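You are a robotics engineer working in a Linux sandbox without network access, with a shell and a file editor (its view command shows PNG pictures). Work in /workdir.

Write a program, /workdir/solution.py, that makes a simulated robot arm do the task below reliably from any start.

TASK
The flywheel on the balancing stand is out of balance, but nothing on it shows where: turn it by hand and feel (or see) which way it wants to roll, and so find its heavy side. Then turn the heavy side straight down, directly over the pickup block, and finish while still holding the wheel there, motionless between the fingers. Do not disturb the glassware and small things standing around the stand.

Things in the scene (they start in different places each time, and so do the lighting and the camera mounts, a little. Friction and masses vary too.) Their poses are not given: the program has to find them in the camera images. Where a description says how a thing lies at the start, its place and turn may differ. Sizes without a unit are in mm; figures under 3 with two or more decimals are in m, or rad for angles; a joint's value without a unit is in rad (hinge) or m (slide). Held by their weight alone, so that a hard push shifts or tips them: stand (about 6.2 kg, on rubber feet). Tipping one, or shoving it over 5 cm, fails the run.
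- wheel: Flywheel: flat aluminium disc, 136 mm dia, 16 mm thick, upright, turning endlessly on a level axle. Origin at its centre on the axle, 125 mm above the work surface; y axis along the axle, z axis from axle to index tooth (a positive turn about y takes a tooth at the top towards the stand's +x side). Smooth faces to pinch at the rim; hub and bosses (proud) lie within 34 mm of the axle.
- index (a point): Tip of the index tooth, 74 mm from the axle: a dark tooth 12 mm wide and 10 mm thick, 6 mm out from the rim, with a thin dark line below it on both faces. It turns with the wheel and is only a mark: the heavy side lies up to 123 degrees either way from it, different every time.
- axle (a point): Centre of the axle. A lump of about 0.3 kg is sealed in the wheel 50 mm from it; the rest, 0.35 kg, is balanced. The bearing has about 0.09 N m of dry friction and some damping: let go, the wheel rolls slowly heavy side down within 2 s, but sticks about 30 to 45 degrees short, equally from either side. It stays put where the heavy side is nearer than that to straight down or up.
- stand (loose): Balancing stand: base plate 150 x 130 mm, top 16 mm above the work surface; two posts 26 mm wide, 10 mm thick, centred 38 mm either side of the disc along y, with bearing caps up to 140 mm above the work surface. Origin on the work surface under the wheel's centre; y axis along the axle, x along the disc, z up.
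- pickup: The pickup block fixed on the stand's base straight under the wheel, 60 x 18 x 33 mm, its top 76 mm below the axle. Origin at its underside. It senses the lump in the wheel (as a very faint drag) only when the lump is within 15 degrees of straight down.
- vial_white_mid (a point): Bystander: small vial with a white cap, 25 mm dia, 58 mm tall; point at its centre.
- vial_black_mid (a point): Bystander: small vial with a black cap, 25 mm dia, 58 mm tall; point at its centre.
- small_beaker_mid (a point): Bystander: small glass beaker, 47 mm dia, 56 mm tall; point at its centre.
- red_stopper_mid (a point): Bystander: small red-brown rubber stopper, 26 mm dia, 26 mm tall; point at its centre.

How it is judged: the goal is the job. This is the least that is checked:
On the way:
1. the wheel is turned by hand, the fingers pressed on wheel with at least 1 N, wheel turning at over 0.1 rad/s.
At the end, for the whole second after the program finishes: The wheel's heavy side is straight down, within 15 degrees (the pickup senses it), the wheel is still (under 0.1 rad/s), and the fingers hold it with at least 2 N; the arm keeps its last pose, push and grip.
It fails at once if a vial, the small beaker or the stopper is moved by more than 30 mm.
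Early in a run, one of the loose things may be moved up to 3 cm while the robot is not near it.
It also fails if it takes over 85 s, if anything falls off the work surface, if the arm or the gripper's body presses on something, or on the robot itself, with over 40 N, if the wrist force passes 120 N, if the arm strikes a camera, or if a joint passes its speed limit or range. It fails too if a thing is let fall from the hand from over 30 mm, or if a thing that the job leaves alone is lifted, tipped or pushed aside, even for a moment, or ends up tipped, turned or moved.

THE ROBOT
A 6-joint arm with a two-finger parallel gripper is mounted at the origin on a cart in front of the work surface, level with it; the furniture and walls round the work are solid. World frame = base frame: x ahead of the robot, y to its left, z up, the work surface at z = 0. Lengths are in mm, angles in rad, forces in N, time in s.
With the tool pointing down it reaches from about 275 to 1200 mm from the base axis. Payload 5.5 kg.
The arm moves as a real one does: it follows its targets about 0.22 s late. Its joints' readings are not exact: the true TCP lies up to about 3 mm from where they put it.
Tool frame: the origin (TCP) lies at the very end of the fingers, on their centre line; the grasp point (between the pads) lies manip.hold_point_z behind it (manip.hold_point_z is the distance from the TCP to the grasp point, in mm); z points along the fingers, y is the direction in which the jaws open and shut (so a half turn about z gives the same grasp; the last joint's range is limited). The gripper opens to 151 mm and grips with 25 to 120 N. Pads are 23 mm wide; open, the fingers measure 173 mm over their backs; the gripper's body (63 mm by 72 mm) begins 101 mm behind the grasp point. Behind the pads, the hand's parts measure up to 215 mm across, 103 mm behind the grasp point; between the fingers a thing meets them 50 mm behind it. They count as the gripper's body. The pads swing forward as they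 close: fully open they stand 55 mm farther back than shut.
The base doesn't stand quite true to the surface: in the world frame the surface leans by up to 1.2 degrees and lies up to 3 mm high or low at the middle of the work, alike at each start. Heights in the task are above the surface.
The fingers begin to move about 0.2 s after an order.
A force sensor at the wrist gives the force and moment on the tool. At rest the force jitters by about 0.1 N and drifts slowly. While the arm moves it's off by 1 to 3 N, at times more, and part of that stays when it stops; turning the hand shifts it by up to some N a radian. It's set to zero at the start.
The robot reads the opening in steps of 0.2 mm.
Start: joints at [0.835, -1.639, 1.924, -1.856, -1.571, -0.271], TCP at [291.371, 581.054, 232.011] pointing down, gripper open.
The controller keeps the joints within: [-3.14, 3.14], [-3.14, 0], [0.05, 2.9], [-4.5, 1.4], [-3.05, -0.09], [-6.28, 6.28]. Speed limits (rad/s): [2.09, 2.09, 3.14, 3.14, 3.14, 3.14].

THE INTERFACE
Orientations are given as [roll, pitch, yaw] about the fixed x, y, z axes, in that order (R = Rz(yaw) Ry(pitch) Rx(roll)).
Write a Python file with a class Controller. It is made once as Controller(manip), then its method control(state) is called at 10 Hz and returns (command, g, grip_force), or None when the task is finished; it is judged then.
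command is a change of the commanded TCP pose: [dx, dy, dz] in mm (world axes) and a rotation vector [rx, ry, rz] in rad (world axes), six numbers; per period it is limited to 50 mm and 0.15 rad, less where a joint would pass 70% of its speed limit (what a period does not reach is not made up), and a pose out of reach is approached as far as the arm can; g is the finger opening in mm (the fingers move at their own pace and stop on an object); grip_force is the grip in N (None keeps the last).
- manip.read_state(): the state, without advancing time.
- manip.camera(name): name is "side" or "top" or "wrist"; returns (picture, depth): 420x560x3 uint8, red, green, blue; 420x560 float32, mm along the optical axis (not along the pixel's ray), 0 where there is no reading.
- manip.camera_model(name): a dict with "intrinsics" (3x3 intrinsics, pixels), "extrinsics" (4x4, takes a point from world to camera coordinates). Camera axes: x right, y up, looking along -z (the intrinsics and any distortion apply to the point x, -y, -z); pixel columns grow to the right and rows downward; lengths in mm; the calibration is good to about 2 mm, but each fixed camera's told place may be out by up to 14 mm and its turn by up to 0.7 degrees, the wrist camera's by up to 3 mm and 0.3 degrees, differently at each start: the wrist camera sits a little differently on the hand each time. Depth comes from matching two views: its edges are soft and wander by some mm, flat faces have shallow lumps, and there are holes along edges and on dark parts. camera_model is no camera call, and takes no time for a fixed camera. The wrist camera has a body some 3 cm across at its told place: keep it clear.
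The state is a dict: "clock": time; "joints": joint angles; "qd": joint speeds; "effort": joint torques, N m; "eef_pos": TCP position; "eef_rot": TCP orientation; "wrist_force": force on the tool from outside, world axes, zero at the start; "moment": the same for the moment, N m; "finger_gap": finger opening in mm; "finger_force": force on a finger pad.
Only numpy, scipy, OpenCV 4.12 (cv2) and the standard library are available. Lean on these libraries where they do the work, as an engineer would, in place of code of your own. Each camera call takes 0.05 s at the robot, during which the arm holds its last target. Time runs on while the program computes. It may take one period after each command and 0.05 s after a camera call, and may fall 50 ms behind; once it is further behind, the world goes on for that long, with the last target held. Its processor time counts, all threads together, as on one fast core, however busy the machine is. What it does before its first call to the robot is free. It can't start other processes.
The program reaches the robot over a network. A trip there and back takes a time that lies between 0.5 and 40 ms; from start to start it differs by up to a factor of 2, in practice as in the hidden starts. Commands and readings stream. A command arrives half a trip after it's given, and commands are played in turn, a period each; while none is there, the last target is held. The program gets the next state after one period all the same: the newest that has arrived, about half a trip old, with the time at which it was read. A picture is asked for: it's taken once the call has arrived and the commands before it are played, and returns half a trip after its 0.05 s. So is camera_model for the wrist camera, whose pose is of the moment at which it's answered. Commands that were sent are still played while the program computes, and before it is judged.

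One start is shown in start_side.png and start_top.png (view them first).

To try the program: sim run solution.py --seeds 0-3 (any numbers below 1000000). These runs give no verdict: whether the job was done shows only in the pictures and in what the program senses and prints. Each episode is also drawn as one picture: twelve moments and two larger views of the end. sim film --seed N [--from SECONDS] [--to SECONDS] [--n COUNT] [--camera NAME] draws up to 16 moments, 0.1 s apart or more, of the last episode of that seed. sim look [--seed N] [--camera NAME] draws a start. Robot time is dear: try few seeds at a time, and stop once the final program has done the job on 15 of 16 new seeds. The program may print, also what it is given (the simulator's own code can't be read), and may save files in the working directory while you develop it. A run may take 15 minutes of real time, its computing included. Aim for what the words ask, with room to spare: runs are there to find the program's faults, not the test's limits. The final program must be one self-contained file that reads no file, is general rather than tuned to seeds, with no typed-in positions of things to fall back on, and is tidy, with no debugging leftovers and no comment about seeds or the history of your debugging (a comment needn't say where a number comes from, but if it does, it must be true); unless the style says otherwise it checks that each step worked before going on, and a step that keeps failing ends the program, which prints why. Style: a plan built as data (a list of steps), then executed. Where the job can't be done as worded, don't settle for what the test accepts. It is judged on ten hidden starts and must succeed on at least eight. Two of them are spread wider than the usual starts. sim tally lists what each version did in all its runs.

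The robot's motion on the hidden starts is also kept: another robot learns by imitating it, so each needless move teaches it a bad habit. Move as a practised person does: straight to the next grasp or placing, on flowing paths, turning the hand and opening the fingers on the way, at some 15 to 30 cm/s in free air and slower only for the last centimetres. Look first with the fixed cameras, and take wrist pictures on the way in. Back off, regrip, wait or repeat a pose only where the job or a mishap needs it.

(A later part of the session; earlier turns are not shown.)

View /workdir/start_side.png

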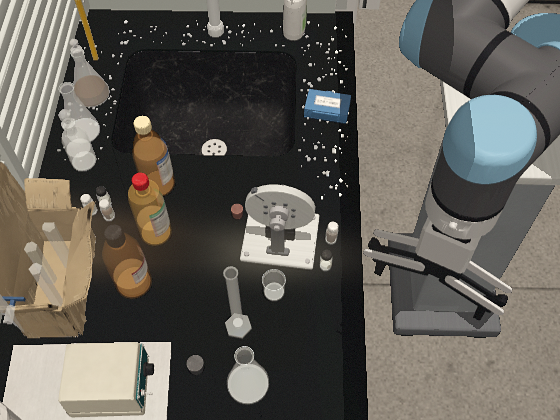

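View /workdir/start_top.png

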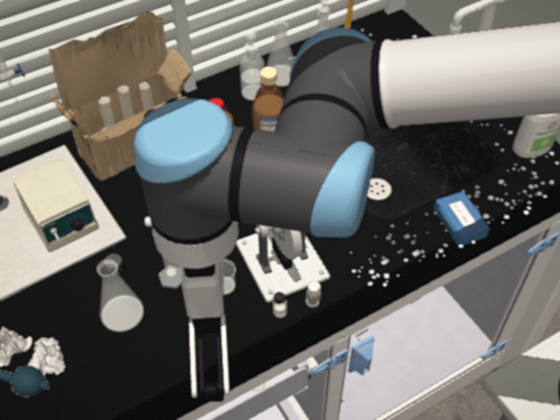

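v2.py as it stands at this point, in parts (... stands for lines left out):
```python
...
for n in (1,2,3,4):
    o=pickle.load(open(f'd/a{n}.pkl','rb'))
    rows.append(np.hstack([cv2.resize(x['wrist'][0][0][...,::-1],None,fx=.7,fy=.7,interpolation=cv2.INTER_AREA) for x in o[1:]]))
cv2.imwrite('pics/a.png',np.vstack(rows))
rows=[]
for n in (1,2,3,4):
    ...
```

```bash
cd /workdir; rm d/r16263*; python3 - <<'E'
s=open('wrap.txt').read()
s=s.replace("im=r[0], de=r[1],","im=r[0] if full else r[0][90:330, 170:410].copy(), de=r[1] if full else None,").replace("c = s.c\n","c = s.c; full = len(c.pics) < 6 or n == 'wrist'\n")
open('wrap.txt','w').write(s)
E
cat > t3.py <<'E'
import pickle,sys,glob
from solution import *
from t1 import draw,desc
def mk(p,w=.5):
    a,b=[np.linalg.inv(m['extrinsics']) for m in p['models']];T=a*(1-w)+b*w
    im=p['im'];de=p['de']
    if de is None:
        im=np.zeros((420,560,3),'u1');im[90:330,170:410]=p['im'];de=np.zeros((420,560),'f4')
    v=View(im,de,p['models'][0]['intrinsics'],Frame(T[:3,3],Rotation.from_matrix(T[:3,:3]).as_matrix()));v.im=im;return v
if __name__=='__main__':
  rows=[]
  for f in sys.argv[1:]:
    d=pickle.load(open(glob.glob(f'd/{f}*')[0],'rb'));ims=[]
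    ws=[p for p in d['pics'] if p['name']=='wrist'][:2];s=Frame(*ws[0]['seen'])
    for p in ws:
        for w in (0,1,.5):
            v=mk(p,w);s,q=fit_stand(v,v.cloud(2),s,(20,9,4));print(round(p['t'],2),w,desc(s),q)
        im=v.im[...,::-1].copy()
        for x in v.project(s.to_world(outline(s.to_local(v.camera.origin))[0])):cv2.circle(im,tuple(x.round().astype(int)),1,(0,0,255),-1)
        ims.append(im)
    rows.append(np.hstack(ims))
  cv2.imwrite('pics/a.png',np.vstack(rows))
E
python3 t3.py r16149
```

View /workdir/pics/a.png

View /workdir/pics/film_7_2.png

```text
2.17 0 [557.74 322.45 123.57   0.01  -0.43  -3.84] 0.8380952380952381
2.17 1 [565.17 317.62 123.69   0.47   1.14  -0.52] 0.8380952380952381
2.17 0.5 [561.54 320.1  123.65   0.23   0.37  -2.18] 0.8380952380952381
4.04 0 [558.71 322.24 122.73  -0.12  -0.27  -2.91] 0.3305785123966942
4.04 1 [558.57 322.31 122.54  -0.12  -0.26  -3.09] 0.3305785123966942
4.04 0.5 [558.57 322.3  122.65  -0.11  -0.33  -3.  ] 0.32231404958677684
```

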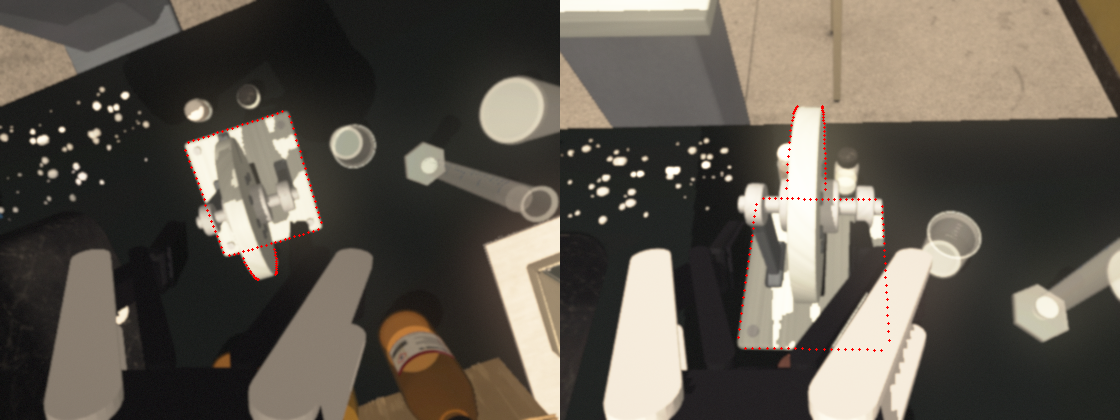

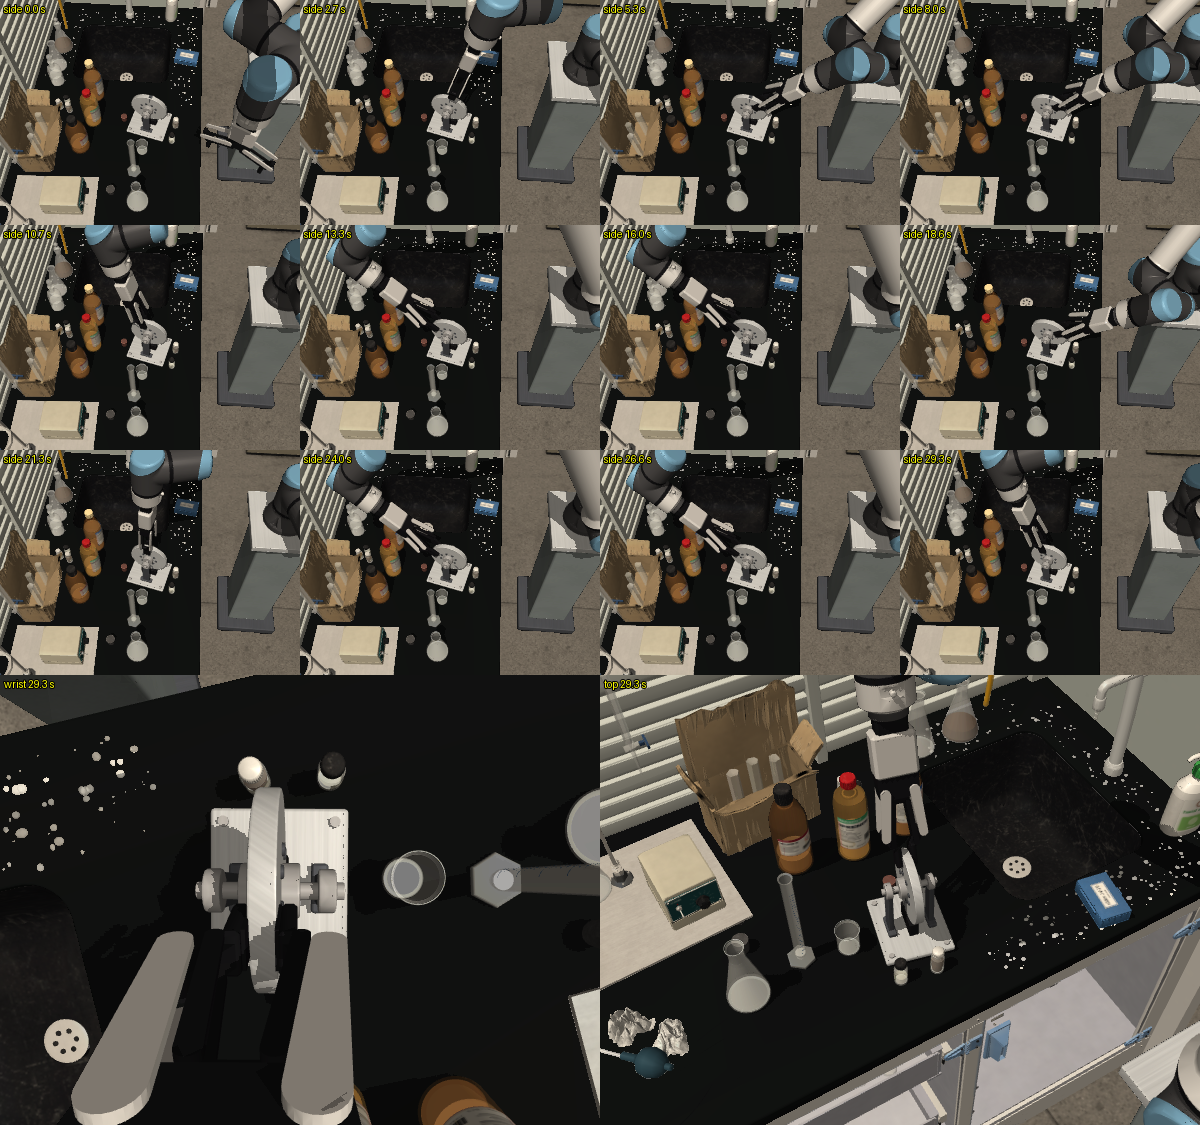

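```bash
cd /workdir; python3 - <<'E'
s=open('solution.py').read()
a=s.index("    def line_up(self):");b=s.index("    # Handling the wheel")
s=s[:a]+'''    def line_up(self):
        view = self.look("wrist")
        stand, share = fit_stand(view, view.cloud(2), self.stand, (9, 4))
        if share < MIN_CLOSE_OUTLINE or np.linalg.norm(stand.origin - self.stand.origin) > 15:
            raise StepFailed("the wheel is not between the fingers")
        self.stand = stand
        self.opening = CLEAR_GAP
        self.hand.move(PIVOT, stand.origin, 0.3)
        self.hand.move(YAW, stand.yaw, 0.3)
        yield
        view = self.look("side")
        yield
        self.seen_stand = find_stand(view, [self.seen_stand, stand]) or self.seen_stand
        yield

    def set_rolling(self):
        yield from self.turn(next(self.probes))
        yield from self.let_go()

    def first_stop(self):
        yield from self.swing(self.start_tilt(self.rolling * CROSS_TURN), FREE_SPEED)
        self.stops.append((self.rolling, self.await_rest()))

    def second_stop(self):
        direction, first = self.stops[-1]
        yield from self.turn(direction * max(CROSS_TURN - direction * (self.angle - first), EXTRA_TURN))
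        yield from self.let_go()
        self.stops.append((self.rolling, self.await_rest()))
        short = direction * (self.angle - first) / 2
        print('stops', np.degrees([first, self.angle, short]))
        if self.rolling == direction or not STOP_RANGE[0] < short < STOP_RANGE[1]:
            raise StepFailed("the wheel did not roll back to a matching stop")

    def heavy_side_down(self):
        target = (self.stops[-1][1] + self.stops[-2][1]) / 2
        yield from self.turn(target - self.angle)
        if abs(self.angle - target) > FINAL_TOLERANCE:
            raise StepFailed(f"the wheel is {(self.angle - target) / DEG:.0f} degrees off")
        if not self.holding():
            raise StepFailed("the fingers have lost the wheel")
        print(f"Holding the wheel {abs(self.angle - target) / DEG:.1f} degrees from the middle of its two stops.")

'''+s[b:]
a=s.index("    def release(self):");b=s.index("    def track(self")
s=s[:a]+'''    def let_go(self):
        """Open the fingers and see which way the wheel starts to roll."""
        self.opening = CLEAR_GAP
        yield
        start, deadline = self.angle, self.clock() + ROLL_TIMEOUT
        while abs(self.angle - start) < MIN_ROLL:
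            if self.clock() > deadline:
                raise StepFailed("the wheel stayed where it was let go")
            self.track(self.angle)
        self.rolling = np.sign(self.angle - start)

    def await_rest(self):
        """Follow the free wheel until it has stuck, and return its angle."""
        self.track(self.angle)
        mark, since, deadline = self.angle, self.clock(), self.clock() + REST_TIMEOUT
        while self.clock() - since < REST_TIME:
            if self.clock() > deadline:
                raise StepFailed("the wheel does not come to rest")
            self.track(self.angle)
            if abs(self.angle - mark) > REST_BAND:
                mark, since = self.angle, self.clock()
        return self.angle

'''+s[b:]
s=s.replace('''    def wait(self''','''    def clock(self):
        return self.manip.read_state()["clock"]

    def wait(self''')
s=s.replace('''            Step("let the wheel roll to a first stop", self.first_stop, 3, needed=lambda: not self.stops),
''','''            Step("set the wheel rolling", self.set_rolling, 3, needed=lambda: not self.rolling),
            Step("see where it sticks", self.first_stop, 2),
''')
s=s.replace('''        start = self.start_tilt(turn)
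        if abs(start - self.hand.goal[TILT]) > DEG / 2:
            yield from self.swing(start, FREE_SPEED)
''','''        yield from self.swing(self.start_tilt(turn), FREE_SPEED)
        start = self.hand.goal[TILT]
''')
s=s.replace('''        self.hand.move(TILT, tilt, 0.4 + abs(tilt - self.hand.goal[TILT]) / speed)
        yield from self.finish_moves()
''','''        angle = abs(tilt - self.hand.goal[TILT])
        if angle > DEG / 2:
            self.hand.move(TILT, tilt, 0.4 + angle / speed)
            yield from self.finish_moves()
''')
s=s.replace('''(np.linalg.inv(before["extrinsics"]) + np.linalg.inv(after["extrinsics"])) / 2''','''0.8 * np.linalg.inv(before["extrinsics"]) + 0.2 * np.linalg.inv(after["extrinsics"])''')
s=s.replace("        self.dbg = (name, picture, depth, before, after)\n","")
s=s.replace("MIN_MARKS = 0.2","MIN_MARKS = 0.2\nMIN_CLOSE_OUTLINE = 0.15\nEXTRA_TURN = 25 * DEG\nROLL_TIMEOUT, REST_TIMEOUT, REST_TIME, REST_BAND = 1.0, 5.0, 0.3, 0.75 * DEG")
open('solution.py','w').write(s)
E
cat > t4.py <<'E'
import pickle,sys,glob
from solution import *
np.set_printoptions(precision=1,suppress=True,linewidth=200,floatmode='fixed',sign=' ')
d=pickle.load(open(glob.glob(f'd/{sys.argv[1]}*')[0],'rb'))
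for l in d['log'][int(sys.argv[2]) if len(sys.argv)>2 else 30::int(sys.argv[3]) if len(sys.argv)>3 else 1]:
    h=l['hand'];F=Rotation.from_euler('xyz',l['eef_rot'])*Rotation.from_euler('y',np.pi);S=Rotation.from_euler('z',h[3])
    e=(S.inv()*F).as_euler('YXZ')/DEG
    piv=l['eef_pos']-F.apply([0,0,h[5]])
    print(f"{l['clock']:5.2f} tilt {h[4]/DEG:5.1f}",e,'dev',F.inv().apply(piv-h[:3]),'F',F.inv().apply(l['wrist_force']),'M',F.inv().apply(l['moment']),f"g {l['g']:.0f} {l['finger_gap']:.1f} {l['finger_force']:.0f}",h[:3],f"{l['angle']/DEG:.1f}")
E
bash go.sh 2; python3 t4.py $(ls -t d | head -1)
```

```text
seed 2: ran (25.97 s, 0.07 s of it while the program computed)
  peaks (forces smoothed over 0.04 s; joint_speed as a share of its limit): {'wrist_N': 54.68, 'joint_speed': 0.52}
  printed:
    bring the fingers astride the rim, try 1: no wheel in the wrist picture
    slip -5.088887490341627e-14
    slip 3.500000000000062
    stops [ 99.   165.5   33.25]
    slip 2.7500000000000577
    Holding the wheel 2.2 degrees from the middle of its two stops.
    r16419_209 tilts [-50.  50.] hand [ 5.6821e+02  3.2414e+02  1.2345e+02 -2.4000e-01  2.9000e-01  4.4000e+01]
seed 2 drawn, picture: /workdir/pics/film_8_2.png
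1 run
 3.26 tilt -17.3 [-21.1  -0.0   0.0] dev [-0.3 -0.0 -0.1] F [-0.9 -0.1 -0.2] M [ 0.0  1.3 -0.0] g 60 59.9 0 [ 581.5  340.1  122.8] -5.0
 3.36 tilt -14.8 [-20.4  -0.0   0.0] dev [-0.3 -0.0 -0.1] F [-0.8 -0.0  0.3] M [-0.0  1.2  0.0] g 60 59.9 0 [ 581.5  340.1  122.8] -5.0
 3.46 tilt -12.0 [-19.1  -0.0   0.0] dev [-0.3 -0.0 -0.3] F [-0.9  0.2  0.2] M [ 0.0  1.2  0.0] g 60 59.9 0 [ 581.5  340.1  122.8] -5.0
 3.56 tilt  -9.1 [-17.3  -0.0   0.0] dev [-0.2  0.0 -0.4] F [-0.6  0.6 -0.1] M [-0.0  1.0  0.0] g 60 59.9 0 [ 581.5  340.1  122.8] -5.0
 3.66 tilt  -6.5 [-15.0  -0.1   0.1] dev [-0.2  0.0 -0.5] F [-0.8 -0.3 -0.0] M [ 0.0  0.9  0.0] g 60 59.9 0 [ 581.5  340.1  122.8] -5.0
 3.76 tilt  -4.2 [-12.4  -0.1   0.1] dev [-0.1  0.0 -0.7] F [-0.6  0.4  0.4] M [ 0.0  0.7  0.0] g 60 59.9 0 [ 581.5  340.1  122.8] -5.0
 3.86 tilt  -2.4 [-9.8 -0.1  0.1] dev [ 0.1 -0.0 -0.7] F [ 0.2 -0.2  0.9] M [ 0.0  0.5  0.0] g 60 59.9 0 [ 581.5  340.1  122.8] -5.0
 3.96 tilt  -1.1 [-7.3 -0.1  0.1] dev [ 0.2 -0.0 -0.6] F [ 0.4  0.4  0.1] M [ 0.0  0.4  0.0] g 60 59.9 0 [ 581.5  340.1  122.8] -5.0
 4.06 tilt  -0.3 [-5.0 -0.1  0.0] dev [ 0.2 -0.0 -0.5] F [ 1.0  0.3 -0.7] M [ 0.0  0.2 -0.0] g 60 59.9 0 [ 581.5  340.1  122.8] -5.0
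 4.16 tilt  -0.0 [-3.2 -0.1  0.0] dev [ 0.2 -0.0 -0.4] F [-0.5  0.1  0.4] M [ 0.0  0.1  0.0] g 60 59.9 0 [ 581.5  340.1  122.8] -5.0
 4.26 tilt  -0.0 [-1.8 -0.0  0.0] dev [ 0.2 -0.0 -0.3] F [ 1.1  0.2  0.0] M [ 0.0  0.0  0.0] g 60 59.9 0 [ 581.5  340.1  122.8] -5.0
 4.36 tilt  -0.0 [-0.9 -0.0  0.0] dev [ 0.2 -0.0 -0.1] F [ 0.1 -0.0 -0.1] M [ 0.0 -0.0  0.0] g 60 59.9 0 [ 581.5  340.1  122.8] -5.0
 4.46 tilt  -0.0 [-0.4 -0.0 -0.0] dev [ 0.2 -0.0 -0.1] F [-0.0  0.4  0.2] M [ 0.0 -0.0  0.0] g 60 59.9 0 [ 581.5  340.1  122.8] -5.0
 4.56 tilt  -0.0 [-0.2 -0.0 -0.0] dev [ 0.1 -0.0 -0.1] F [ 0.0  0.2  0.0] M [ 0.0 -0.0  0.0] g 60 59.9 0 [ 581.5  340.1  122.8] -5.0
 4.66 tilt  -0.0 [-0.1 -0.0  0.0] dev [ 0.1 -0.0 -0.0] F [-0.1  0.2  0.2] M [ 0.0 -0.0 -0.0] g 60 59.9 0 [ 581.5  340.1  122.9] -5.0
 4.76 tilt  -0.0 [-0.0 -0.0  0.0] dev [ 0.1 -0.0 -0.0] F [-0.1  0.1  0.0] M [ 0.0 -0.0  0.0] g 60 59.9 0 [ 581.5  340.1  122.9] -5.0
 4.86 tilt  -0.0 [-0.0 -0.0  0.0] dev [ 0.0 -0.0 -0.1] F [ 0.0  0.2  0.0] M [ 0.0 -0.0  0.0] g 60 59.9 0 [ 581.5  340.1  122.9] -5.0
 4.96 tilt  -0.0 [-0.0 -0.0  0.0] dev [ 0.0 -0.1 -0.1] F [-0.1  0.1 -0.1] M [ 0.0  0.0 -0.0] g 60 59.9 0 [ 581.4  340.2  123.0] -5.0
 5.06 tilt  -0.0 [-0.0 -0.0  0.0] dev [ 0.1 -0.1 -0.1] F [-0.1  0.2  0.0] M [ 0.0  0.0 -0.0] g 60 59.9 0 [ 581.4  340.2  123.0] -5.0
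 5.16 tilt  -0.0 [-0.0  0.0  0.0] dev [ 0.1 -0.1 -0.1] F [-0.2  0.1  0.1] M [-0.0 -0.0  0.0] g 60 59.9 0 [ 581.4  340.2  123.1] -5.0
 5.26 tilt  -0.0 [ 0.0 -0.0  0.0] dev [ 0.1 -0.1 -0.2] F [-0.1  0.2  0.0] M [ 0.0 -0.0 -0.0] g 60 59.9 0 [ 581.4  340.3  123.1] -5.0
 5.36 tilt  -0.0 [ 0.0 -0.0  0.0] dev [ 0.1 -0.1 -0.2] F [-0.1  0.1  0.0] M [ 0.0 -0.0 -0.0] g 60 59.9 0 [ 581.4  340.3  123.2] -5.0
 5.46 tilt  -0.0 [ 0.0 -0.0  0.0] dev [ 0.1 -0.1 -0.2] F [-0.1  0.2  0.0] M [ 0.0  0.0 -0.0] g 60 59.9 0 [ 581.4  340.4  123.3] -5.0
 5.62 tilt  -0.0 [ 0.0 -0.0  0.0] dev [ 0.1 -0.1 -0.2] F [-0.2  0.1  0.1] M [-0.0 -0.0  0.0] g 60 59.9 0 [ 581.4  340.4  123.4] -5.0
 5.72 tilt  -0.0 [ 0.0 -0.0  0.0] dev [ 0.1 -0.1 -0.2] F [-0.2  0.1  0.2] M [ 0.0  0.0 -0.0] g 60 59.9 0 [ 581.3  340.4  123.4] -5.0
 5.82 tilt  -0.0 [ 0.0 -0.0  0.0] dev [ 0.1 -0.1 -0.2] F [-0.1  0.2  0.1] M [ 0.0  0.0  0.0] g 60 59.9 0 [ 581.3  340.5  123.5] -5.0
 5.92 tilt  -0.0 [ 0.0  0.0  0.0] dev [ 0.1 -0.1 -0.2] F [-0.2  0.1  0.2] M [ 0.0 -0.0 -0.0] g 60 59.9 0 [ 581.3  340.5  123.6] -5.0
 6.02 tilt  -0.3 [ 0.0  0.0  0.0] dev [ 0.1 -0.1 -0.2] F [-0.2  0.1  0.1] M [ 0.0  0.0  0.0] g 60 59.9 0 [ 581.3  340.6  123.7] -5.0
 6.12 tilt  -1.1 [-0.0 -0.0 -0.0] dev [ 0.1 -0.1 -0.2] F [-0.1  0.1  0.1] M [ 0.0 -0.0  0.0] g 60 59.9 0 [ 581.3  340.6  123.7] -5.0
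 6.22 tilt  -2.4 [-0.1 -0.0 -0.0] dev [ 0.1 -0.1 -0.2] F [ 0.3  0.1  0.0] M [ 0.0 -0.1  0.0] g 60 59.9 0 [ 581.3  340.6  123.8] -5.0
 6.32 tilt  -4.2 [-0.5 -0.0 -0.0] dev [ 0.2 -0.1 -0.2] F [ 0.5 -0.0  0.0] M [ 0.0 -0.1  0.0] g 60 59.9 0 [ 581.3  340.7  123.8] -5.0
 6.42 tilt  -6.5 [-1.3 -0.0 -0.0] dev [ 0.2 -0.1 -0.2] F [ 0.4  0.0 -0.2] M [-0.0 -0.0 -0.0] g 60 59.9 0 [ 581.3  340.7  123.9] -5.0
 6.52 tilt  -9.1 [-2.5 -0.0  0.0] dev [ 0.2 -0.1 -0.3] F [ 0.8 -0.2  0.0] M [ 0.0  0.0  0.0] g 60 59.9 0 [ 581.3  340.7  123.9] -5.0
 6.62 tilt -12.0 [-4.2 -0.0  0.0] dev [ 0.2 -0.1 -0.3] F [ 0.5 -0.7 -0.4] M [ 0.0  0.1 -0.0] g 60 59.9 0 [ 581.3  340.7  123.9] -5.0
 6.79 tilt -15.1 [-7.5 -0.0  0.1] dev [ 0.4  0.9  1.0] F [ 0.6  0.6 -0.1] M [ 0.0  0.4 -0.0] g 60 59.9 0 [ 580.6  339.9  123.8] -5.0
 6.89 tilt -18.3 [-9.4 -0.0  0.1] dev [ 2.1  3.5  4.9] F [ 1.1  0.1  0.9] M [ 0.0  0.4 -0.0] g 60 59.9 0 [ 578.6  337.7  123.6] -5.0
 6.99 tilt -21.7 [-11.8  -0.0   0.2] dev [  4.1   7.0  10.4] F [ 0.8 -0.2  0.4] M [ 0.0  0.6  0.0] g 60 59.9 0 [ 575.8  334.5  123.2] -5.0
 7.09 tilt -24.9 [-14.7  -0.0   0.3] dev [  5.8  10.1  16.5] F [ 0.4  0.4  0.7] M [ 0.0  0.8 -0.0] g 60 59.9 0 [ 572.7  330.9  122.8] -5.0
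 7.19 tilt -28.0 [-17.8  -0.0   0.4] dev [  6.7  11.7  22.2] F [ 0.4  0.4  0.5] M [ 0.0  1.0 -0.0] g 60 59.9 0 [ 569.9  327.7  122.5] -5.0
 7.29 tilt -30.9 [-21.0  -0.0   0.4] dev [  6.6  11.3  27.1] F [-0.1 -0.4  1.3] M [ 0.0  1.2  0.0] g 60 59.9 0 [ 567.9  325.4  122.2] -5.0
 7.39 tilt -33.5 [-24.1  -0.0   0.3] dev [  5.3   8.9  30.9] F [-1.0 -0.0  0.6] M [ 0.0  1.4 -0.0] g 60 59.9 0 [ 567.2  324.7  122.1] -5.0
 7.49 tilt -35.8 [-27.2  -0.0   0.2] dev [  3.7   5.7  33.4] F [-0.1  0.1  0.4] M [-0.0  1.5  0.0] g 60 59.9 0 [ 567.2  324.7  122.1] -5.0
 7.59 tilt -37.6 [-30.1  -0.0   0.2] dev [  2.5   3.4  34.2] F [ 0.1 -0.3  0.7] M [-0.0  1.7 -0.0] g 60 59.9 0 [ 567.2  324.7  122.1] -5.0
 7.69 tilt -38.9 [-32.7  -0.0   0.1] dev [  1.8   2.1  33.3] F [-1.0 -0.2 -0.0] M [-0.0  1.8  0.0] g 60 59.9 0 [ 567.2  324.7  122.1] -5.0
 7.79 tilt -39.7 [-34.9  -0.0   0.1] dev [  1.3   1.5  30.7] F [-1.2  0.2  0.4] M [ 0.0  1.9  0.0] g 60 59.9 0 [ 567.2  324.7  122.1] -5.0
 7.89 tilt -40.0 [-36.8  -0.0   0.1] dev [  0.9   1.0  26.5] F [-0.8 -0.8  0.4] M [ 0.0  2.0  0.0] g 60 59.9 0 [ 567.2  324.7  122.1] -5.0
 7.99 tilt -40.0 [-38.2  -0.0   0.0] dev [  0.5   0.7  20.9] F [-1.1  0.4  0.5] M [ 0.0  2.0 -0.0] g 60 59.9 0 [ 567.2  324.7  122.1] -5.0
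 8.09 tilt -40.0 [-39.1  -0.0   0.0] dev [  0.3   0.4  14.2] F [-0.1  0.3  0.7] M [ 0.0  2.1 -0.0] g 60 59.9 0 [ 567.2  324.7  122.1] -5.0
 8.19 tilt -40.0 [-39.6  -0.0   0.0] dev [-0.0  0.2  8.0] F [-0.0 -0.0 -0.4] M [ 0.0  2.1 -0.0] g 60 59.9 0 [ 567.2  324.7  122.1] -5.0
 8.29 tilt -40.0 [-39.8  -0.0   0.0] dev [-0.0  0.1  4.0] F [-0.5  0.2 -0.0] M [-0.0  2.1 -0.0] g 60 59.9 0 [ 567.2  324.7  122.1] -5.0
 8.39 tilt -40.0 [-39.9  -0.0   0.0] dev [-0.1 -0.0  1.7] F [-0.1  0.2 -0.4] M [ 0.0  2.1  0.0] g 60 59.9 0 [ 567.2  324.7  122.1] -5.0
 8.49 tilt -40.0 [-40.0  -0.1  -0.1] dev [-0.5  0.1  0.7] F [ 0.0 -0.1 -0.3] M [ 0.0  2.1  0.0] g 32 59.9 0 [ 567.5  324.5  122.5] -5.0
 8.66 tilt -40.0 [-40.0  -0.2  -0.2] dev [-1.2  0.2 -0.1] F [-0.1  0.0 -0.1] M [ 0.0  2.1 -0.0] g 32 59.9 0 [ 568.0  324.3  123.1] -5.0
 8.82 tilt -40.0 [-40.0  -0.2  -0.3] dev [-1.4  0.2 -0.2] F [-0.1 -0.1 -0.3] M [ 0.0  2.1  0.0] g 32 53.6 0 [ 568.2  324.1  123.4] -5.0
 8.92 tilt -40.0 [-40.0  -0.2  -0.2] dev [-1.0  0.2 -0.2] F [-0.2  0.0 -0.2] M [-0.0  2.1 -0.0] g 0 37.6 0 [ 568.2  324.1  123.4] -5.0
 9.02 tilt -40.0 [-40.0  -0.1  -0.1] dev [-0.6  0.1 -0.1] F [-0.2 -0.0  0.2] M [ 0.0  2.0 -0.0] g 0 32.1 0 [ 568.2  324.1  123.4] -5.0
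 9.12 tilt -40.0 [-40.0  -0.0  -0.1] dev [-0.3  0.0 -0.0] F [-0.0  0.2  0.2] M [ 0.0  2.0  0.0] g 0 32.1 0 [ 568.2  324.1  123.4] -5.0
 9.22 tilt -40.0 [-40.0  -0.0  -0.0] dev [-0.1  0.0 -0.0] F [-0.2  0.1 -0.1] M [ 0.0  2.1  0.0] g 0 19.0 0 [ 568.2  324.1  123.4] -5.0
 9.32 tilt -39.8 [-40.1  -0.1  -0.0] dev [ 0.3 -0.7  0.1] F [ -1.3 -13.1  17.0] M [-5.0  2.5 -0.2] g 0 15.0 24 [ 568.2  324.1  123.4] -4.0
 9.47 tilt -39.2 [-40.0  -0.1  -0.0] dev [ 0.2 -0.8  0.1] F [ -1.2 -12.8  16.5] M [-4.9  2.5 -0.2] g 0 15.0 24 [ 568.2  324.1  123.4] -4.0
 9.57 tilt -38.2 [-40.0  -0.1   0.0] dev [ 0.1 -0.8  0.1] F [ -2.0 -12.7  16.8] M [-4.8  2.7 -0.2] g 0 15.0 24 [ 568.2  324.1  123.4] -4.0
 9.68 tilt -36.8 [-39.7  -0.1   0.0] dev [ 0.1 -0.8  0.1] F [ -1.9 -12.6  17.9] M [-4.9  2.6 -0.2] g 0 15.0 24 [ 568.2  324.1  123.4] -4.0
 9.78 tilt -35.0 [-39.1  -0.1   0.0] dev [ 0.1 -0.7  0.0] F [ -2.2 -13.5  19.4] M [-5.1  2.7 -0.2] g 0 15.0 25 [ 568.2  324.1  123.4] -4.0
 9.88 tilt -32.9 [-38.1  -0.1   0.0] dev [ 0.2 -0.7 -0.0] F [ -3.0 -13.9  22.1] M [-5.4  2.9 -0.2] g 0 15.0 25 [ 568.2  324.1  123.4] -4.0
 9.97 tilt -30.4 [-36.8  -0.1   0.0] dev [ 0.3 -0.6 -0.1] F [ -3.2 -16.0  26.8] M [-6.0  3.3 -0.2] g 0 15.0 26 [ 568.2  324.1  123.4] -4.0
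10.07 tilt -27.6 [-35.2  -0.1   0.0] dev [ 0.4 -0.5 -0.1] F [ -4.9 -17.9  32.1] M [-6.8  3.7 -0.2] g 0 15.0 26 [ 568.2  324.1  123.4] -4.0
10.18 tilt -24.5 [-33.1  -0.1   0.1] dev [ 0.6 -0.5 -0.2] F [ -5.9 -19.6  36.0] M [-7.6  4.1 -0.2] g 0 15.0 27 [ 568.2  324.1  123.4] -4.0
10.28 tilt -21.1 [-30.8  -0.1   0.1] dev [ 0.8 -0.4 -0.3] F [ -5.8 -21.0  36.4] M [-8.0  3.9 -0.2] g 0 15.0 27 [ 568.2  324.1  123.4] -4.0
10.38 tilt -17.5 [-28.1  -0.1   0.1] dev [ 1.1 -0.4 -0.4] F [ -6.1 -21.7  36.3] M [-8.2  3.8 -0.2] g 0 15.0 27 [ 568.2  324.1  123.4] -4.0
10.47 tilt -13.7 [-25.1  -0.2   0.1] dev [ 1.2 -0.4 -0.4] F [ -5.9 -21.2  32.5] M [-8.0  3.6 -0.2] g 0 15.0 26 [ 568.2  324.1  123.4] -4.0
10.57 tilt  -9.7 [-21.8  -0.2   0.1] dev [ 1.3 -0.4 -0.5] F [ -6.2 -20.6  31.8] M [-8.0  3.6 -0.2] g 0 15.0 27 [ 568.2  324.1  123.4] -4.0
10.68 tilt  -5.6 [-18.3  -0.2   0.1] dev [ 1.3 -0.5 -0.7] F [ -5.9 -19.7  28.4] M [-7.7  3.5 -0.2] g 0 15.0 26 [ 568.2  324.1  123.4] -4.0
10.78 tilt  -1.4 [-14.5  -0.2   0.1] dev [ 1.2 -0.5 -0.7] F [ -5.9 -19.1  25.7] M [-7.2  3.3 -0.2] g 0 15.0 26 [ 568.2  324.1  123.4] -4.0
10.88 tilt   2.9 [-10.6  -0.2   0.1] dev [ 1.1 -0.6 -0.8] F [ -6.2 -18.0  22.5] M [-6.7  3.0 -0.2] g 0 15.0 25 [ 568.2  324.1  123.4] -4.0
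10.97 tilt   7.1 [-6.5 -0.3  0.1] dev [ 0.9 -0.7 -0.9] F [ -5.3 -16.3  18.6] M [-6.2  2.6 -0.2] g 0 15.0 24 [ 568.2  324.1  123.4] -4.0
11.07 tilt  11.4 [-2.4 -0.3  0.1] dev [ 0.8 -0.8 -1.0] F [ -4.6 -15.3  15.0] M [-5.7  2.1 -0.2] g 0 15.0 24 [ 568.2  324.1  123.4] -4.0
11.18 tilt  15.6 [ 1.9 -0.3  0.1] dev [ 0.6 -0.9 -1.1] F [ -4.2 -13.7  10.4] M [-5.2  1.5 -0.2] g 0 15.0 24 [ 568.2  324.1  123.4] -4.0
11.28 tilt  19.7 [ 6.1 -0.3  0.1] dev [ 0.4 -1.0 -1.2] F [ -3.3 -12.1   7.0] M [-4.6  1.0 -0.2] g 0 15.0 24 [ 568.2  324.1  123.4] -4.0
11.38 tilt  23.7 [10.4 -0.3  0.1] dev [ 0.3 -1.0 -1.3] F [ -1.9 -12.3   2.9] M [-4.2  0.3 -0.2] g 0 14.8 25 [ 568.2  324.1  123.4] -4.0
11.47 tilt  27.5 [14.6 -0.3  0.0] dev [ 0.2 -1.1 -1.4] F [ -1.4 -10.3  -0.1] M [-3.8 -0.3 -0.2] g 0 14.8 25 [ 568.2  324.1  123.4] -4.0
11.57 tilt  31.1 [18.7 -0.3  0.0] dev [ 0.1 -1.1 -1.6] F [ 0.1 -9.6 -3.5] M [-3.5 -0.9 -0.2] g 0 14.8 25 [ 568.2  324.1  123.4] -4.0
11.68 tilt  34.5 [22.7 -0.2  0.0] dev [-0.0 -1.2 -1.7] F [ 0.2 -9.1 -7.0] M [-3.3 -1.4 -0.2] g 0 14.8 25 [ 568.2  324.1  123.4] -4.0
11.78 tilt  37.6 [26.5 -0.2  0.0] dev [-0.1 -1.2 -1.8] F [ 1.1 -8.1 -8.9] M [-3.1 -1.9 -0.2] g 0 14.8 25 [ 568.2  324.1  123.4] -4.0
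11.88 tilt  40.4 [30.2 -0.2 -0.0] dev [-0.1 -1.2 -1.9] F [  1.9  -8.0 -11.4] M [-2.9 -2.3 -0.2] g 0 14.8 25 [ 568.2  324.1  123.4] -4.0
11.97 tilt  42.9 [33.6 -0.2 -0.0] dev [-0.2 -1.2 -2.1] F [  2.1  -7.2 -13.7] M [-2.8 -2.7 -0.2] g 0 14.8 25 [ 568.2  324.1  123.4] -4.0
12.07 tilt  45.0 [36.8 -0.2 -0.0] dev [-0.2 -1.2 -2.1] F [  2.7  -7.0 -16.5] M [-2.8 -3.0 -0.1] g 0 14.6 25 [ 568.2  324.1  123.4] -4.0
12.18 tilt  46.8 [39.6 -0.2 -0.0] dev [-0.2 -1.2 -2.3] F [  3.3  -6.9 -18.9] M [-2.7 -3.2 -0.1] g 0 14.6 26 [ 568.2  324.1  123.4] -4.0
12.28 tilt  48.2 [42.2 -0.2 -0.0] dev [-0.3 -1.2 -2.3] F [  3.4  -7.5 -20.1] M [-2.6 -3.5 -0.1] g 0 14.6 26 [ 568.2  324.1  123.4] -4.0
12.38 tilt  49.2 [44.4 -0.2 -0.0] dev [-0.3 -1.1 -2.3] F [  3.4  -6.7 -22.3] M [-2.6 -3.6 -0.1] g 0 14.6 26 [ 568.2  324.1  123.4] -4.0
12.47 tilt  49.8 [46.3 -0.2 -0.1] dev [-0.3 -1.1 -2.3] F [  3.4  -7.2 -23.0] M [-2.6 -3.7 -0.1] g 0 14.6 26 [ 568.2  324.1  123.4] -4.0
12.57 tilt  50.0 [47.8 -0.1 -0.1] dev [-0.3 -1.1 -2.4] F [  3.9  -6.7 -24.3] M [-2.6 -3.8 -0.1] g 0 14.6 26 [ 568.2  324.1  123.4] -4.0
12.68 tilt  50.0 [48.9 -0.1 -0.1] dev [-0.3 -1.1 -2.4] F [  3.5  -6.9 -25.0] M [-2.6 -3.9 -0.2] g 0 14.6 26 [ 568.2  324.1  123.4] -4.0
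12.78 tilt  50.0 [49.6 -0.1 -0.1] dev [-0.3 -1.1 -2.4] F [  3.6  -6.5 -25.6] M [-2.6 -3.9 -0.1] g 0 14.6 26 [ 568.2  324.1  123.4] -4.0
12.88 tilt  50.0 [49.9 -0.1 -0.1] dev [-0.3 -1.1 -2.4] F [  3.4  -6.7 -26.3] M [-2.6 -4.0 -0.1] g 0 14.6 26 [ 568.2  324.1  123.4] -4.0
12.97 tilt  50.0 [50.1 -0.1 -0.1] dev [-0.3 -1.1 -2.4] F [  3.7  -7.0 -26.8] M [-2.6 -4.1 -0.2] g 32 14.6 26 [ 568.2  324.1  123.4] 86.0
13.13 tilt  49.6 [50.2 -0.1 -0.1] dev [-0.4 -1.0 -2.4] F [  3.7  -7.0 -27.0] M [-2.6 -4.1 -0.1] g 32 14.6 26 [ 568.2  324.1  123.4] 90.0
13.46 tilt  48.5 [50.0 -0.0 -0.0] dev [ 0.0  0.0 -0.0] F [ 0.1 -0.1 -0.1] M [ 0.0 -2.5  0.0] g 32 32.1 0 [ 568.2  324.1  123.4] 90.0
13.56 tilt  46.8 [49.9 -0.0 -0.0] dev [ 0.0 -0.0 -0.1] F [ 0.3  0.0 -0.1] M [ 0.0 -2.5  0.0] g 32 32.1 0 [ 568.2  324.1  123.4] 90.0
13.66 tilt  44.3 [49.4 -0.0 -0.0] dev [ 0.1 -0.0 -0.1] F [ 0.6  0.1  0.1] M [ 0.0 -2.5  0.0] g 32 32.1 0 [ 568.2  324.1  123.4] 90.0
13.76 tilt  41.1 [48.3 -0.0 -0.0] dev [ 0.2 -0.1 -0.3] F [ 0.9 -0.2 -0.3] M [ 0.0 -2.5  0.0] g 32 32.1 0 [ 568.2  324.1  123.4] 90.0
13.86 tilt  37.4 [46.6 -0.0 -0.0] dev [ 0.2 -0.1 -0.3] F [ 1.1 -0.2 -0.2] M [ 0.0 -2.4  0.0] g 32 32.1 0 [ 568.2  324.1  123.4] 90.0
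13.96 tilt  33.2 [44.3 -0.0 -0.0] dev [ 0.3 -0.1 -0.4] F [ 0.4  0.4  0.1] M [-0.0 -2.3 -0.0] g 32 32.1 0 [ 568.2  324.1  123.4] 90.0
14.06 tilt  28.4 [41.4 -0.1  0.0] dev [ 0.3 -0.1 -0.5] F [ 0.5 -0.0  0.4] M [ 0.0 -2.2  0.0] g 32 32.1 0 [ 568.2  324.1  123.4] 90.0
14.16 tilt  23.2 [37.8 -0.1  0.0] dev [ 0.3 -0.2 -0.6] F [ 0.7  0.2  1.2] M [ 0.0 -2.0 -0.0] g 32 32.1 0 [ 568.2  324.1  123.4] 90.0
14.26 tilt  17.7 [33.7 -0.1  0.0] dev [ 0.3 -0.2 -0.8] F [ 0.2  0.4  0.2] M [ 0.0 -1.8  0.0] g 32 32.1 0 [ 568.2  324.1  123.4] 90.0
14.36 tilt  12.0 [29.1 -0.1  0.0] dev [ 0.3 -0.2 -1.0] F [ 0.7 -0.1  0.4] M [ 0.0 -1.6 -0.0] g 32 32.1 0 [ 568.2  324.1  123.4] 90.0
14.46 tilt   6.0 [24.1 -0.2  0.1] dev [ 0.4 -0.2 -1.2] F [ 0.2  0.3  0.1] M [ 0.0 -1.4  0.0] g 32 32.1 0 [ 568.2  324.1  123.4] 90.0
14.56 tilt   0.0 [18.7 -0.2  0.1] dev [ 0.4 -0.2 -1.5] F [-0.2  0.5 -0.1] M [ 0.0 -1.1  0.0] g 32 32.1 0 [ 568.2  324.1  123.4] 90.0
14.66 tilt  -6.0 [13.1 -0.3  0.1] dev [ 0.5 -0.1 -1.8] F [-0.2  1.0  1.2] M [ 0.0 -0.7 -0.0] g 32 32.1 0 [ 568.2  324.1  123.4] 90.0
14.76 tilt -12.0 [ 7.3 -0.3  0.2] dev [ 0.5 -0.0 -2.1] F [-0.3  0.2  0.9] M [ 0.0 -0.4  0.0] g 32 32.1 0 [ 568.2  324.1  123.4] 90.0
14.86 tilt -17.7 [ 1.3 -0.3  0.2] dev [ 0.6  0.1 -2.5] F [-0.1  0.4  0.4] M [ 0.0 -0.1  0.0] g 32 32.1 0 [ 568.2  324.1  123.4] 90.0
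14.96 tilt -23.2 [-4.6 -0.4  0.3] dev [ 0.6  0.2 -2.8] F [-0.9 -0.9  0.9] M [ 0.0  0.3  0.0] g 32 32.1 0 [ 568.2  324.1  123.4] 90.0
15.06 tilt -28.4 [-10.5  -0.4   0.3] dev [ 0.6  0.4 -3.2] F [-0.3 -0.5  1.0] M [ 0.0  0.6  0.0] g 32 32.1 0 [ 568.2  324.1  123.4] 90.0
15.16 tilt -33.2 [-16.3  -0.3   0.3] dev [ 0.6  0.6 -3.5] F [-0.5  0.5  0.5] M [ 0.0  0.9  0.0] g 32 32.1 0 [ 568.2  324.1  123.4] 90.0
15.26 tilt -37.4 [-21.8  -0.3   0.3] dev [ 0.5  0.9 -3.8] F [-1.6  0.3  0.7] M [ 0.0  1.2  0.0] g 32 32.1 0 [ 568.2  324.1  123.4] 90.0
15.36 tilt -41.1 [-26.9  -0.3   0.3] dev [ 0.4  1.1 -3.8] F [-0.8  0.8  1.2] M [ 0.0  1.5 -0.0] g 32 32.1 0 [ 568.2  324.1  123.4] 90.0
15.46 tilt -44.3 [-31.7  -0.2   0.3] dev [ 0.3  1.3 -3.8] F [-0.7  0.0  0.6] M [ 0.0  1.7  0.0] g 32 32.1 0 [ 568.2  324.1  123.4] 90.0
15.56 tilt -46.8 [-36.0  -0.2   0.3] dev [ 0.2  1.4 -3.4] F [-0.8  0.0  0.6] M [ 0.0  1.9  0.0] g 32 32.1 0 [ 568.2  324.1  123.4] 90.0
15.66 tilt -48.5 [-39.8  -0.1   0.2] dev [ 0.1  1.3 -3.0] F [-0.3  0.4  0.1] M [ 0.0  2.1 -0.0] g 32 32.1 0 [ 568.2  324.1  123.4] 90.0
15.76 tilt -49.6 [-43.0  -0.1   0.2] dev [-0.1  1.1 -2.4] F [-0.4  0.9  0.6] M [ 0.0  2.3  0.0] g 32 32.1 0 [ 568.2  324.1  123.4] 90.0
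15.86 tilt -50.0 [-45.6  -0.0   0.1] dev [-0.2  0.9 -1.8] F [-0.3  0.2  0.3] M [ 0.0  2.4 -0.0] g 32 32.1 0 [ 568.2  324.1  123.4] 90.0
15.96 tilt -50.0 [-47.5  -0.0   0.1] dev [-0.3  0.6 -1.2] F [-0.0  0.3 -0.1] M [ 0.0  2.4 -0.0] g 32 32.1 0 [ 568.2  324.1  123.4] 90.0
16.06 tilt -50.0 [-48.8  -0.0   0.1] dev [-0.3  0.3 -0.7] F [-0.6  0.3  0.1] M [-0.0  2.5 -0.0] g 32 32.1 0 [ 568.2  324.1  123.4] 90.0
16.16 tilt -50.0 [-49.4  -0.0   0.0] dev [-0.3  0.1 -0.4] F [-0.6  0.1  0.1] M [ 0.0  2.5 -0.0] g 32 32.1 0 [ 568.2  324.1  123.4] 90.0
16.26 tilt -50.0 [-49.8  -0.0   0.0] dev [-0.2  0.1 -0.2] F [-0.3  0.1 -0.1] M [ 0.0  2.5 -0.0] g 0 32.1 0 [ 568.2  324.1  123.4] 99.0
16.75 tilt -50.0 [-50.0  -0.0   0.0] dev [ 0.0 -0.0 -0.0] F [-0.1  0.2 -0.0] M [ 0.0  2.4  0.0] g 0 32.1 0 [ 568.2  324.1  123.4] 99.0
16.85 tilt -50.0 [-50.0  -0.0   0.0] dev [ 0.0  0.0  0.0] F [-0.0  0.1 -0.1] M [ 0.0  2.5  0.0] g 0 32.1 0 [ 568.2  324.1  123.4] 99.0
16.95 tilt -50.0 [-50.0  -0.0   0.0] dev [-0.0  0.0 -0.0] F [-0.1  0.1 -0.2] M [ 0.0  2.4 -0.0] g 0 19.0 0 [ 568.2  324.1  123.4] 99.0
17.05 tilt -49.8 [-50.0  -0.1  -0.0] dev [ 0.2 -0.7  0.1] F [  0.6 -10.1  14.6] M [-3.9  2.2 -0.1] g 0 15.0 24 [ 568.2  324.1  123.4] 99.5
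17.21 tilt -49.2 [-50.0  -0.1  -0.0] dev [ 0.2 -0.7  0.1] F [  0.5 -10.0  14.2] M [-3.8  2.2 -0.1] g 0 15.0 24 [ 568.2  324.1  123.4] 99.5
17.31 tilt -48.3 [-50.0  -0.1  -0.0] dev [ 0.2 -0.7  0.1] F [ 0.0 -9.8 13.4] M [-3.8  2.3 -0.2] g 0 15.0 24 [ 568.2  324.1  123.4] 99.5
17.41 tilt -47.0 [-49.7  -0.1   0.0] dev [ 0.1 -0.7  0.1] F [ 0.0 -9.9 14.7] M [-3.9  2.2 -0.1] g 0 15.0 24 [ 568.2  324.1  123.4] 99.5
17.51 tilt -45.3 [-49.1  -0.1   0.0] dev [ 0.1 -0.7  0.0] F [ -0.1 -11.0  16.8] M [-4.2  2.2 -0.2] g 0 15.0 24 [ 568.2  324.1  123.4] 99.5
17.61 tilt -43.3 [-48.3  -0.1   0.0] dev [ 0.2 -0.6 -0.0] F [  0.2 -12.1  20.9] M [-4.7  2.3 -0.2] g 0 15.0 25 [ 568.2  324.1  123.4] 99.5
17.71 tilt -41.0 [-47.1  -0.1   0.0] dev [ 0.2 -0.5 -0.1] F [ -1.1 -13.8  25.4] M [-5.2  2.6 -0.2] g 0 15.0 26 [ 568.2  324.1  123.4] 99.5
17.81 tilt -38.3 [-45.5  -0.1   0.0] dev [ 0.4 -0.4 -0.2] F [ -1.9 -15.7  33.3] M [-6.2  2.9 -0.1] g 0 15.0 27 [ 568.2  324.1  123.4] 99.5
17.91 tilt -35.4 [-43.6  -0.1   0.0] dev [ 0.5 -0.3 -0.3] F [ -3.4 -19.1  41.9] M [-7.3  3.5 -0.2] g 0 15.0 28 [ 568.2  324.1  123.4] 99.5
18.01 tilt -32.1 [-41.4  -0.1   0.1] dev [ 0.8 -0.2 -0.4] F [ -4.5 -20.4  45.9] M [-7.8  3.9 -0.2] g 0 15.0 29 [ 568.2  324.1  123.4] 99.5
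18.11 tilt -28.7 [-38.8  -0.1   0.1] dev [ 1.1 -0.1 -0.5] F [ -4.9 -23.1  50.1] M [-9.1  4.0 -0.2] g 0 15.0 29 [ 568.2  324.1  123.4] 99.5
18.21 tilt -25.0 [-36.0  -0.1   0.1] dev [ 1.4 -0.0 -0.6] F [ -4.5 -25.0  48.9] M [-9.5  3.8 -0.2] g 0 15.0 29 [ 568.2  324.1  123.4] 99.5
18.31 tilt -21.1 [-32.9  -0.1   0.1] dev [ 1.7 -0.1 -0.7] F [ -4.3 -24.4  46.3] M [-9.5  3.6 -0.2] g 0 15.0 29 [ 568.2  324.1  123.4] 99.5
18.41 tilt -17.1 [-29.5  -0.2   0.1] dev [ 1.8 -0.1 -0.8] F [ -5.9 -25.1  45.6] M [-9.7  4.0 -0.2] g 0 15.0 29 [ 568.2  324.1  123.4] 99.5
18.51 tilt -12.9 [-25.9  -0.2   0.1] dev [ 1.9 -0.1 -0.8] F [ -6.2 -23.7  41.3] M [-9.4  3.9 -0.2] g 0 15.0 28 [ 568.2  324.1  123.4] 99.5
18.61 tilt  -8.7 [-22.1  -0.2   0.1] dev [ 1.8 -0.2 -0.8] F [ -7.1 -23.8  38.2] M [-8.9  4.0 -0.2] g 0 15.0 28 [ 568.2  324.1  123.4] 99.5
18.71 tilt  -4.4 [-18.1  -0.2   0.1] dev [ 1.6 -0.3 -0.9] F [ -6.8 -21.2  32.4] M [-8.1  3.8 -0.2] g 0 15.0 27 [ 568.2  324.1  123.4] 99.5
18.81 tilt  -0.0 [-13.9  -0.3   0.1] dev [ 1.4 -0.4 -0.9] F [ -6.1 -19.3  27.0] M [-7.3  3.4 -0.2] g 0 15.0 26 [ 568.2  324.1  123.4] 99.5
18.91 tilt   4.4 [-9.7 -0.3  0.1] dev [ 1.2 -0.6 -1.0] F [ -5.3 -17.3  21.0] M [-6.5  2.9 -0.2] g 0 15.0 25 [ 568.2  324.1  123.4] 99.5
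19.01 tilt   8.7 [-5.4 -0.3  0.1] dev [ 1.0 -0.7 -1.1] F [ -5.2 -15.5  15.8] M [-5.8  2.3 -0.2] g 0 15.0 25 [ 568.2  324.1  123.4] 99.5
19.11 tilt  12.9 [-1.1 -0.3  0.1] dev [ 0.8 -0.8 -1.1] F [ -3.5 -14.2  12.4] M [-5.2  1.7 -0.2] g 0 15.0 24 [ 568.2  324.1  123.4] 99.5
19.21 tilt  17.1 [ 3.3 -0.3  0.1] dev [ 0.6 -0.9 -1.2] F [ -3.6 -12.7   8.2] M [-4.6  1.0 -0.2] g 0 15.0 24 [ 568.2  324.1  123.4] 99.5
19.31 tilt  21.1 [ 7.6 -0.3  0.1] dev [ 0.4 -0.9 -1.3] F [ -2.3 -11.5   4.0] M [-4.1  0.4 -0.2] g 0 15.0 24 [ 568.2  324.1  123.4] 99.5
19.41 tilt  25.0 [11.9 -0.3  0.1] dev [ 0.3 -1.0 -1.4] F [ -1.7 -10.0  -0.2] M [-3.7 -0.2 -0.2] g 0 14.8 25 [ 568.2  324.1  123.4] 99.5
19.51 tilt  28.7 [16.1 -0.3  0.0] dev [ 0.1 -1.1 -1.5] F [-0.9 -9.6 -2.8] M [-3.4 -0.6 -0.2] g 0 14.8 25 [ 568.2  324.1  123.4] 99.5
19.61 tilt  32.1 [20.1 -0.2  0.0] dev [-0.0 -1.1 -1.7] F [-0.3 -9.1 -5.5] M [-3.1 -1.1 -0.2] g 0 14.8 25 [ 568.2  324.1  123.4] 99.5
19.71 tilt  35.4 [24.0 -0.2  0.0] dev [-0.1 -1.1 -1.8] F [-0.5 -8.4 -7.8] M [-2.9 -1.3 -0.2] g 0 14.8 25 [ 568.2  324.1  123.4] 99.5
19.81 tilt  38.3 [27.8 -0.2  0.0] dev [-0.2 -1.1 -1.9] F [ -0.1  -7.5 -10.3] M [-2.8 -1.6 -0.2] g 0 14.8 25 [ 568.2  324.1  123.4] 99.5
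19.91 tilt  41.0 [31.3 -0.2 -0.0] dev [-0.3 -1.1 -2.0] F [ -0.4  -7.2 -13.3] M [-2.7 -1.9 -0.2] g 0 14.8 25 [ 568.2  324.1  123.4] 99.5
20.01 tilt  43.3 [34.5 -0.2 -0.0] dev [-0.4 -1.1 -2.1] F [ -0.1  -7.8 -14.8] M [-2.6 -2.1 -0.2] g 0 14.8 25 [ 568.2  324.1  123.4] 99.5
20.11 tilt  45.3 [37.6 -0.2 -0.0] dev [-0.4 -1.1 -2.2] F [  0.4  -6.7 -17.0] M [-2.6 -2.3 -0.2] g 0 14.6 25 [ 568.2  324.1  123.4] 99.5
20.21 tilt  47.0 [40.3 -0.2 -0.0] dev [-0.5 -1.1 -2.3] F [  0.6  -6.1 -18.9] M [-2.5 -2.5 -0.2] g 0 14.6 26 [ 568.2  324.1  123.4] 99.5
20.31 tilt  48.3 [42.7 -0.2 -0.0] dev [-0.5 -1.1 -2.3] F [  0.7  -6.6 -20.2] M [-2.4 -2.7 -0.2] g 0 14.6 26 [ 568.2  324.1  123.4] 99.5
20.41 tilt  49.2 [44.8 -0.2 -0.0] dev [-0.5 -1.1 -2.3] F [  0.5  -6.5 -21.6] M [-2.4 -2.6 -0.2] g 0 14.6 26 [ 568.2  324.1  123.4] 99.5
20.51 tilt  49.8 [46.5 -0.1 -0.1] dev [-0.5 -1.1 -2.3] F [  0.3  -6.4 -23.3] M [-2.4 -2.7 -0.2] g 0 14.6 26 [ 568.2  324.1  123.4] 99.5
20.61 tilt  50.0 [47.9 -0.1 -0.1] dev [-0.5 -1.0 -2.4] F [  0.5  -5.9 -23.9] M [-2.4 -2.8 -0.1] g 0 14.6 26 [ 568.2  324.1  123.4] 99.5
20.71 tilt  50.0 [49.0 -0.1 -0.1] dev [-0.5 -1.0 -2.4] F [  1.0  -6.0 -24.6] M [-2.4 -2.9 -0.2] g 0 14.6 26 [ 568.2  324.1  123.4] 99.5
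20.81 tilt  50.0 [49.6 -0.1 -0.1] dev [-0.5 -1.0 -2.4] F [  0.7  -6.4 -25.6] M [-2.4 -3.0 -0.2] g 0 14.6 26 [ 568.2  324.1  123.4] 99.5
20.91 tilt  50.0 [50.0 -0.1 -0.1] dev [-0.5 -1.0 -2.4] F [  0.7  -6.6 -26.0] M [-2.5 -3.1 -0.2] g 0 14.6 26 [ 568.2  324.1  123.4] 99.5
21.01 tilt  50.0 [50.1 -0.1 -0.1] dev [-0.6 -1.0 -2.4] F [  0.7  -6.4 -26.2] M [-2.5 -3.0 -0.2] g 32 14.6 26 [ 568.2  324.1  123.4] 203.0
21.17 tilt  49.6 [50.2 -0.1 -0.1] dev [-0.6 -1.0 -2.4] F [  0.9  -6.5 -26.5] M [-2.5 -3.2 -0.2] g 0 14.6 26 [ 568.2  324.1  123.4] 165.0
22.91 tilt  48.6 [50.0 -0.0 -0.0] dev [-0.0  0.0 -0.0] F [ 0.1 -0.0 -0.2] M [ 0.0 -2.5  0.0] g 0 32.1 0 [ 568.2  324.1  123.4] 165.0
23.01 tilt  46.8 [49.9 -0.0 -0.0] dev [ 0.0 -0.0 -0.1] F [ 0.2  0.0 -0.2] M [ 0.0 -2.5  0.0] g 0 32.1 0 [ 568.2  324.1  123.4] 165.0
23.11 tilt  44.5 [49.4 -0.0 -0.0] dev [ 0.1 -0.0 -0.1] F [ 0.4 -0.2 -0.2] M [ 0.0 -2.5  0.0] g 0 19.0 0 [ 568.2  324.1  123.4] 165.0
23.21 tilt  41.7 [48.3 -0.1 -0.0] dev [ 0.3 -0.8  0.2] F [-0.1 -8.8  6.8] M [-3.4 -2.1 -0.2] g 0 14.8 26 [ 568.2  324.1  123.4] 165.0
23.31 tilt  38.5 [46.7 -0.1 -0.0] dev [ 0.3 -0.8  0.2] F [-0.8 -8.9  7.5] M [-3.4 -1.8 -0.2] g 0 14.8 26 [ 568.2  324.1  123.4] 165.0
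23.41 tilt  35.1 [44.6 -0.1 -0.0] dev [ 0.4 -0.8  0.3] F [-0.8 -9.0  9.2] M [-3.5 -1.5 -0.2] g 0 14.8 26 [ 568.2  324.1  123.4] 165.0
23.51 tilt  31.6 [41.9 -0.1 -0.0] dev [ 0.4 -0.8  0.4] F [-2.0 -9.7 11.4] M [-3.6 -1.2 -0.2] g 0 14.8 27 [ 568.2  324.1  123.4] 165.0
23.61 tilt  28.2 [38.9 -0.1 -0.0] dev [ 0.4 -0.8  0.5] F [-1.9 -9.7 13.7] M [-3.7 -0.9 -0.2] g 0 14.8 27 [ 568.2  324.1  123.4] 165.0
23.71 tilt  25.1 [35.7 -0.1 -0.0] dev [ 0.5 -0.8  0.6] F [ -2.6 -10.3  15.1] M [-3.9 -0.5 -0.2] g 0 14.8 27 [ 568.2  324.1  123.4] 165.0
23.81 tilt  22.3 [32.3 -0.1  0.0] dev [ 0.5 -0.8  0.8] F [ -3.6 -11.5  17.0] M [-4.2 -0.1 -0.2] g 0 14.8 27 [ 568.2  324.1  123.4] 165.0
23.91 tilt  19.9 [29.0 -0.1  0.0] dev [ 0.6 -0.7  0.9] F [ -4.0 -11.9  17.0] M [-4.4  0.1 -0.2] g 0 14.8 27 [ 568.2  324.1  123.4] 165.0
24.01 tilt  18.2 [25.9 -0.1  0.0] dev [ 0.7 -0.7  1.0] F [ -3.4 -12.7  18.3] M [-4.6  0.3 -0.2] g 0 14.8 28 [ 568.2  324.1  123.4] 165.0
24.11 tilt  17.1 [23.1 -0.1  0.0] dev [ 0.7 -0.7  1.2] F [ -3.3 -12.2  19.2] M [-4.8  0.4 -0.2] g 0 14.8 28 [ 568.2  324.1  123.4] 165.0
24.21 tilt  16.7 [20.7 -0.1  0.0] dev [ 0.7 -0.7  1.3] F [ -3.5 -13.0  19.7] M [-4.9  0.5 -0.2] g 0 14.8 28 [ 568.2  324.1  123.4] 165.0
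24.31 tilt  16.7 [19.0 -0.1  0.0] dev [ 0.7 -0.6  1.4] F [ -3.4 -13.2  18.7] M [-5.0  0.5 -0.2] g 0 14.8 28 [ 568.2  324.1  123.4] 165.0
24.41 tilt  16.7 [17.8 -0.1 -0.0] dev [ 0.8 -0.6  1.6] F [ -3.3 -13.1  19.5] M [-5.0  0.5 -0.2] g 0 14.8 28 [ 568.2  324.1  123.4] 165.0
24.51 tilt  16.7 [17.1 -0.0 -0.0] dev [ 0.8 -0.6  1.6] F [ -3.1 -13.0  19.5] M [-4.9  0.5 -0.2] g 0 14.8 28 [ 568.2  324.1  123.4] 165.0
24.61 tilt  16.7 [16.8 -0.0 -0.0] dev [ 0.8 -0.6  1.6] F [ -3.1 -12.8  19.8] M [-4.9  0.6 -0.2] g 0 14.8 28 [ 568.2  324.1  123.4] 134.5
```

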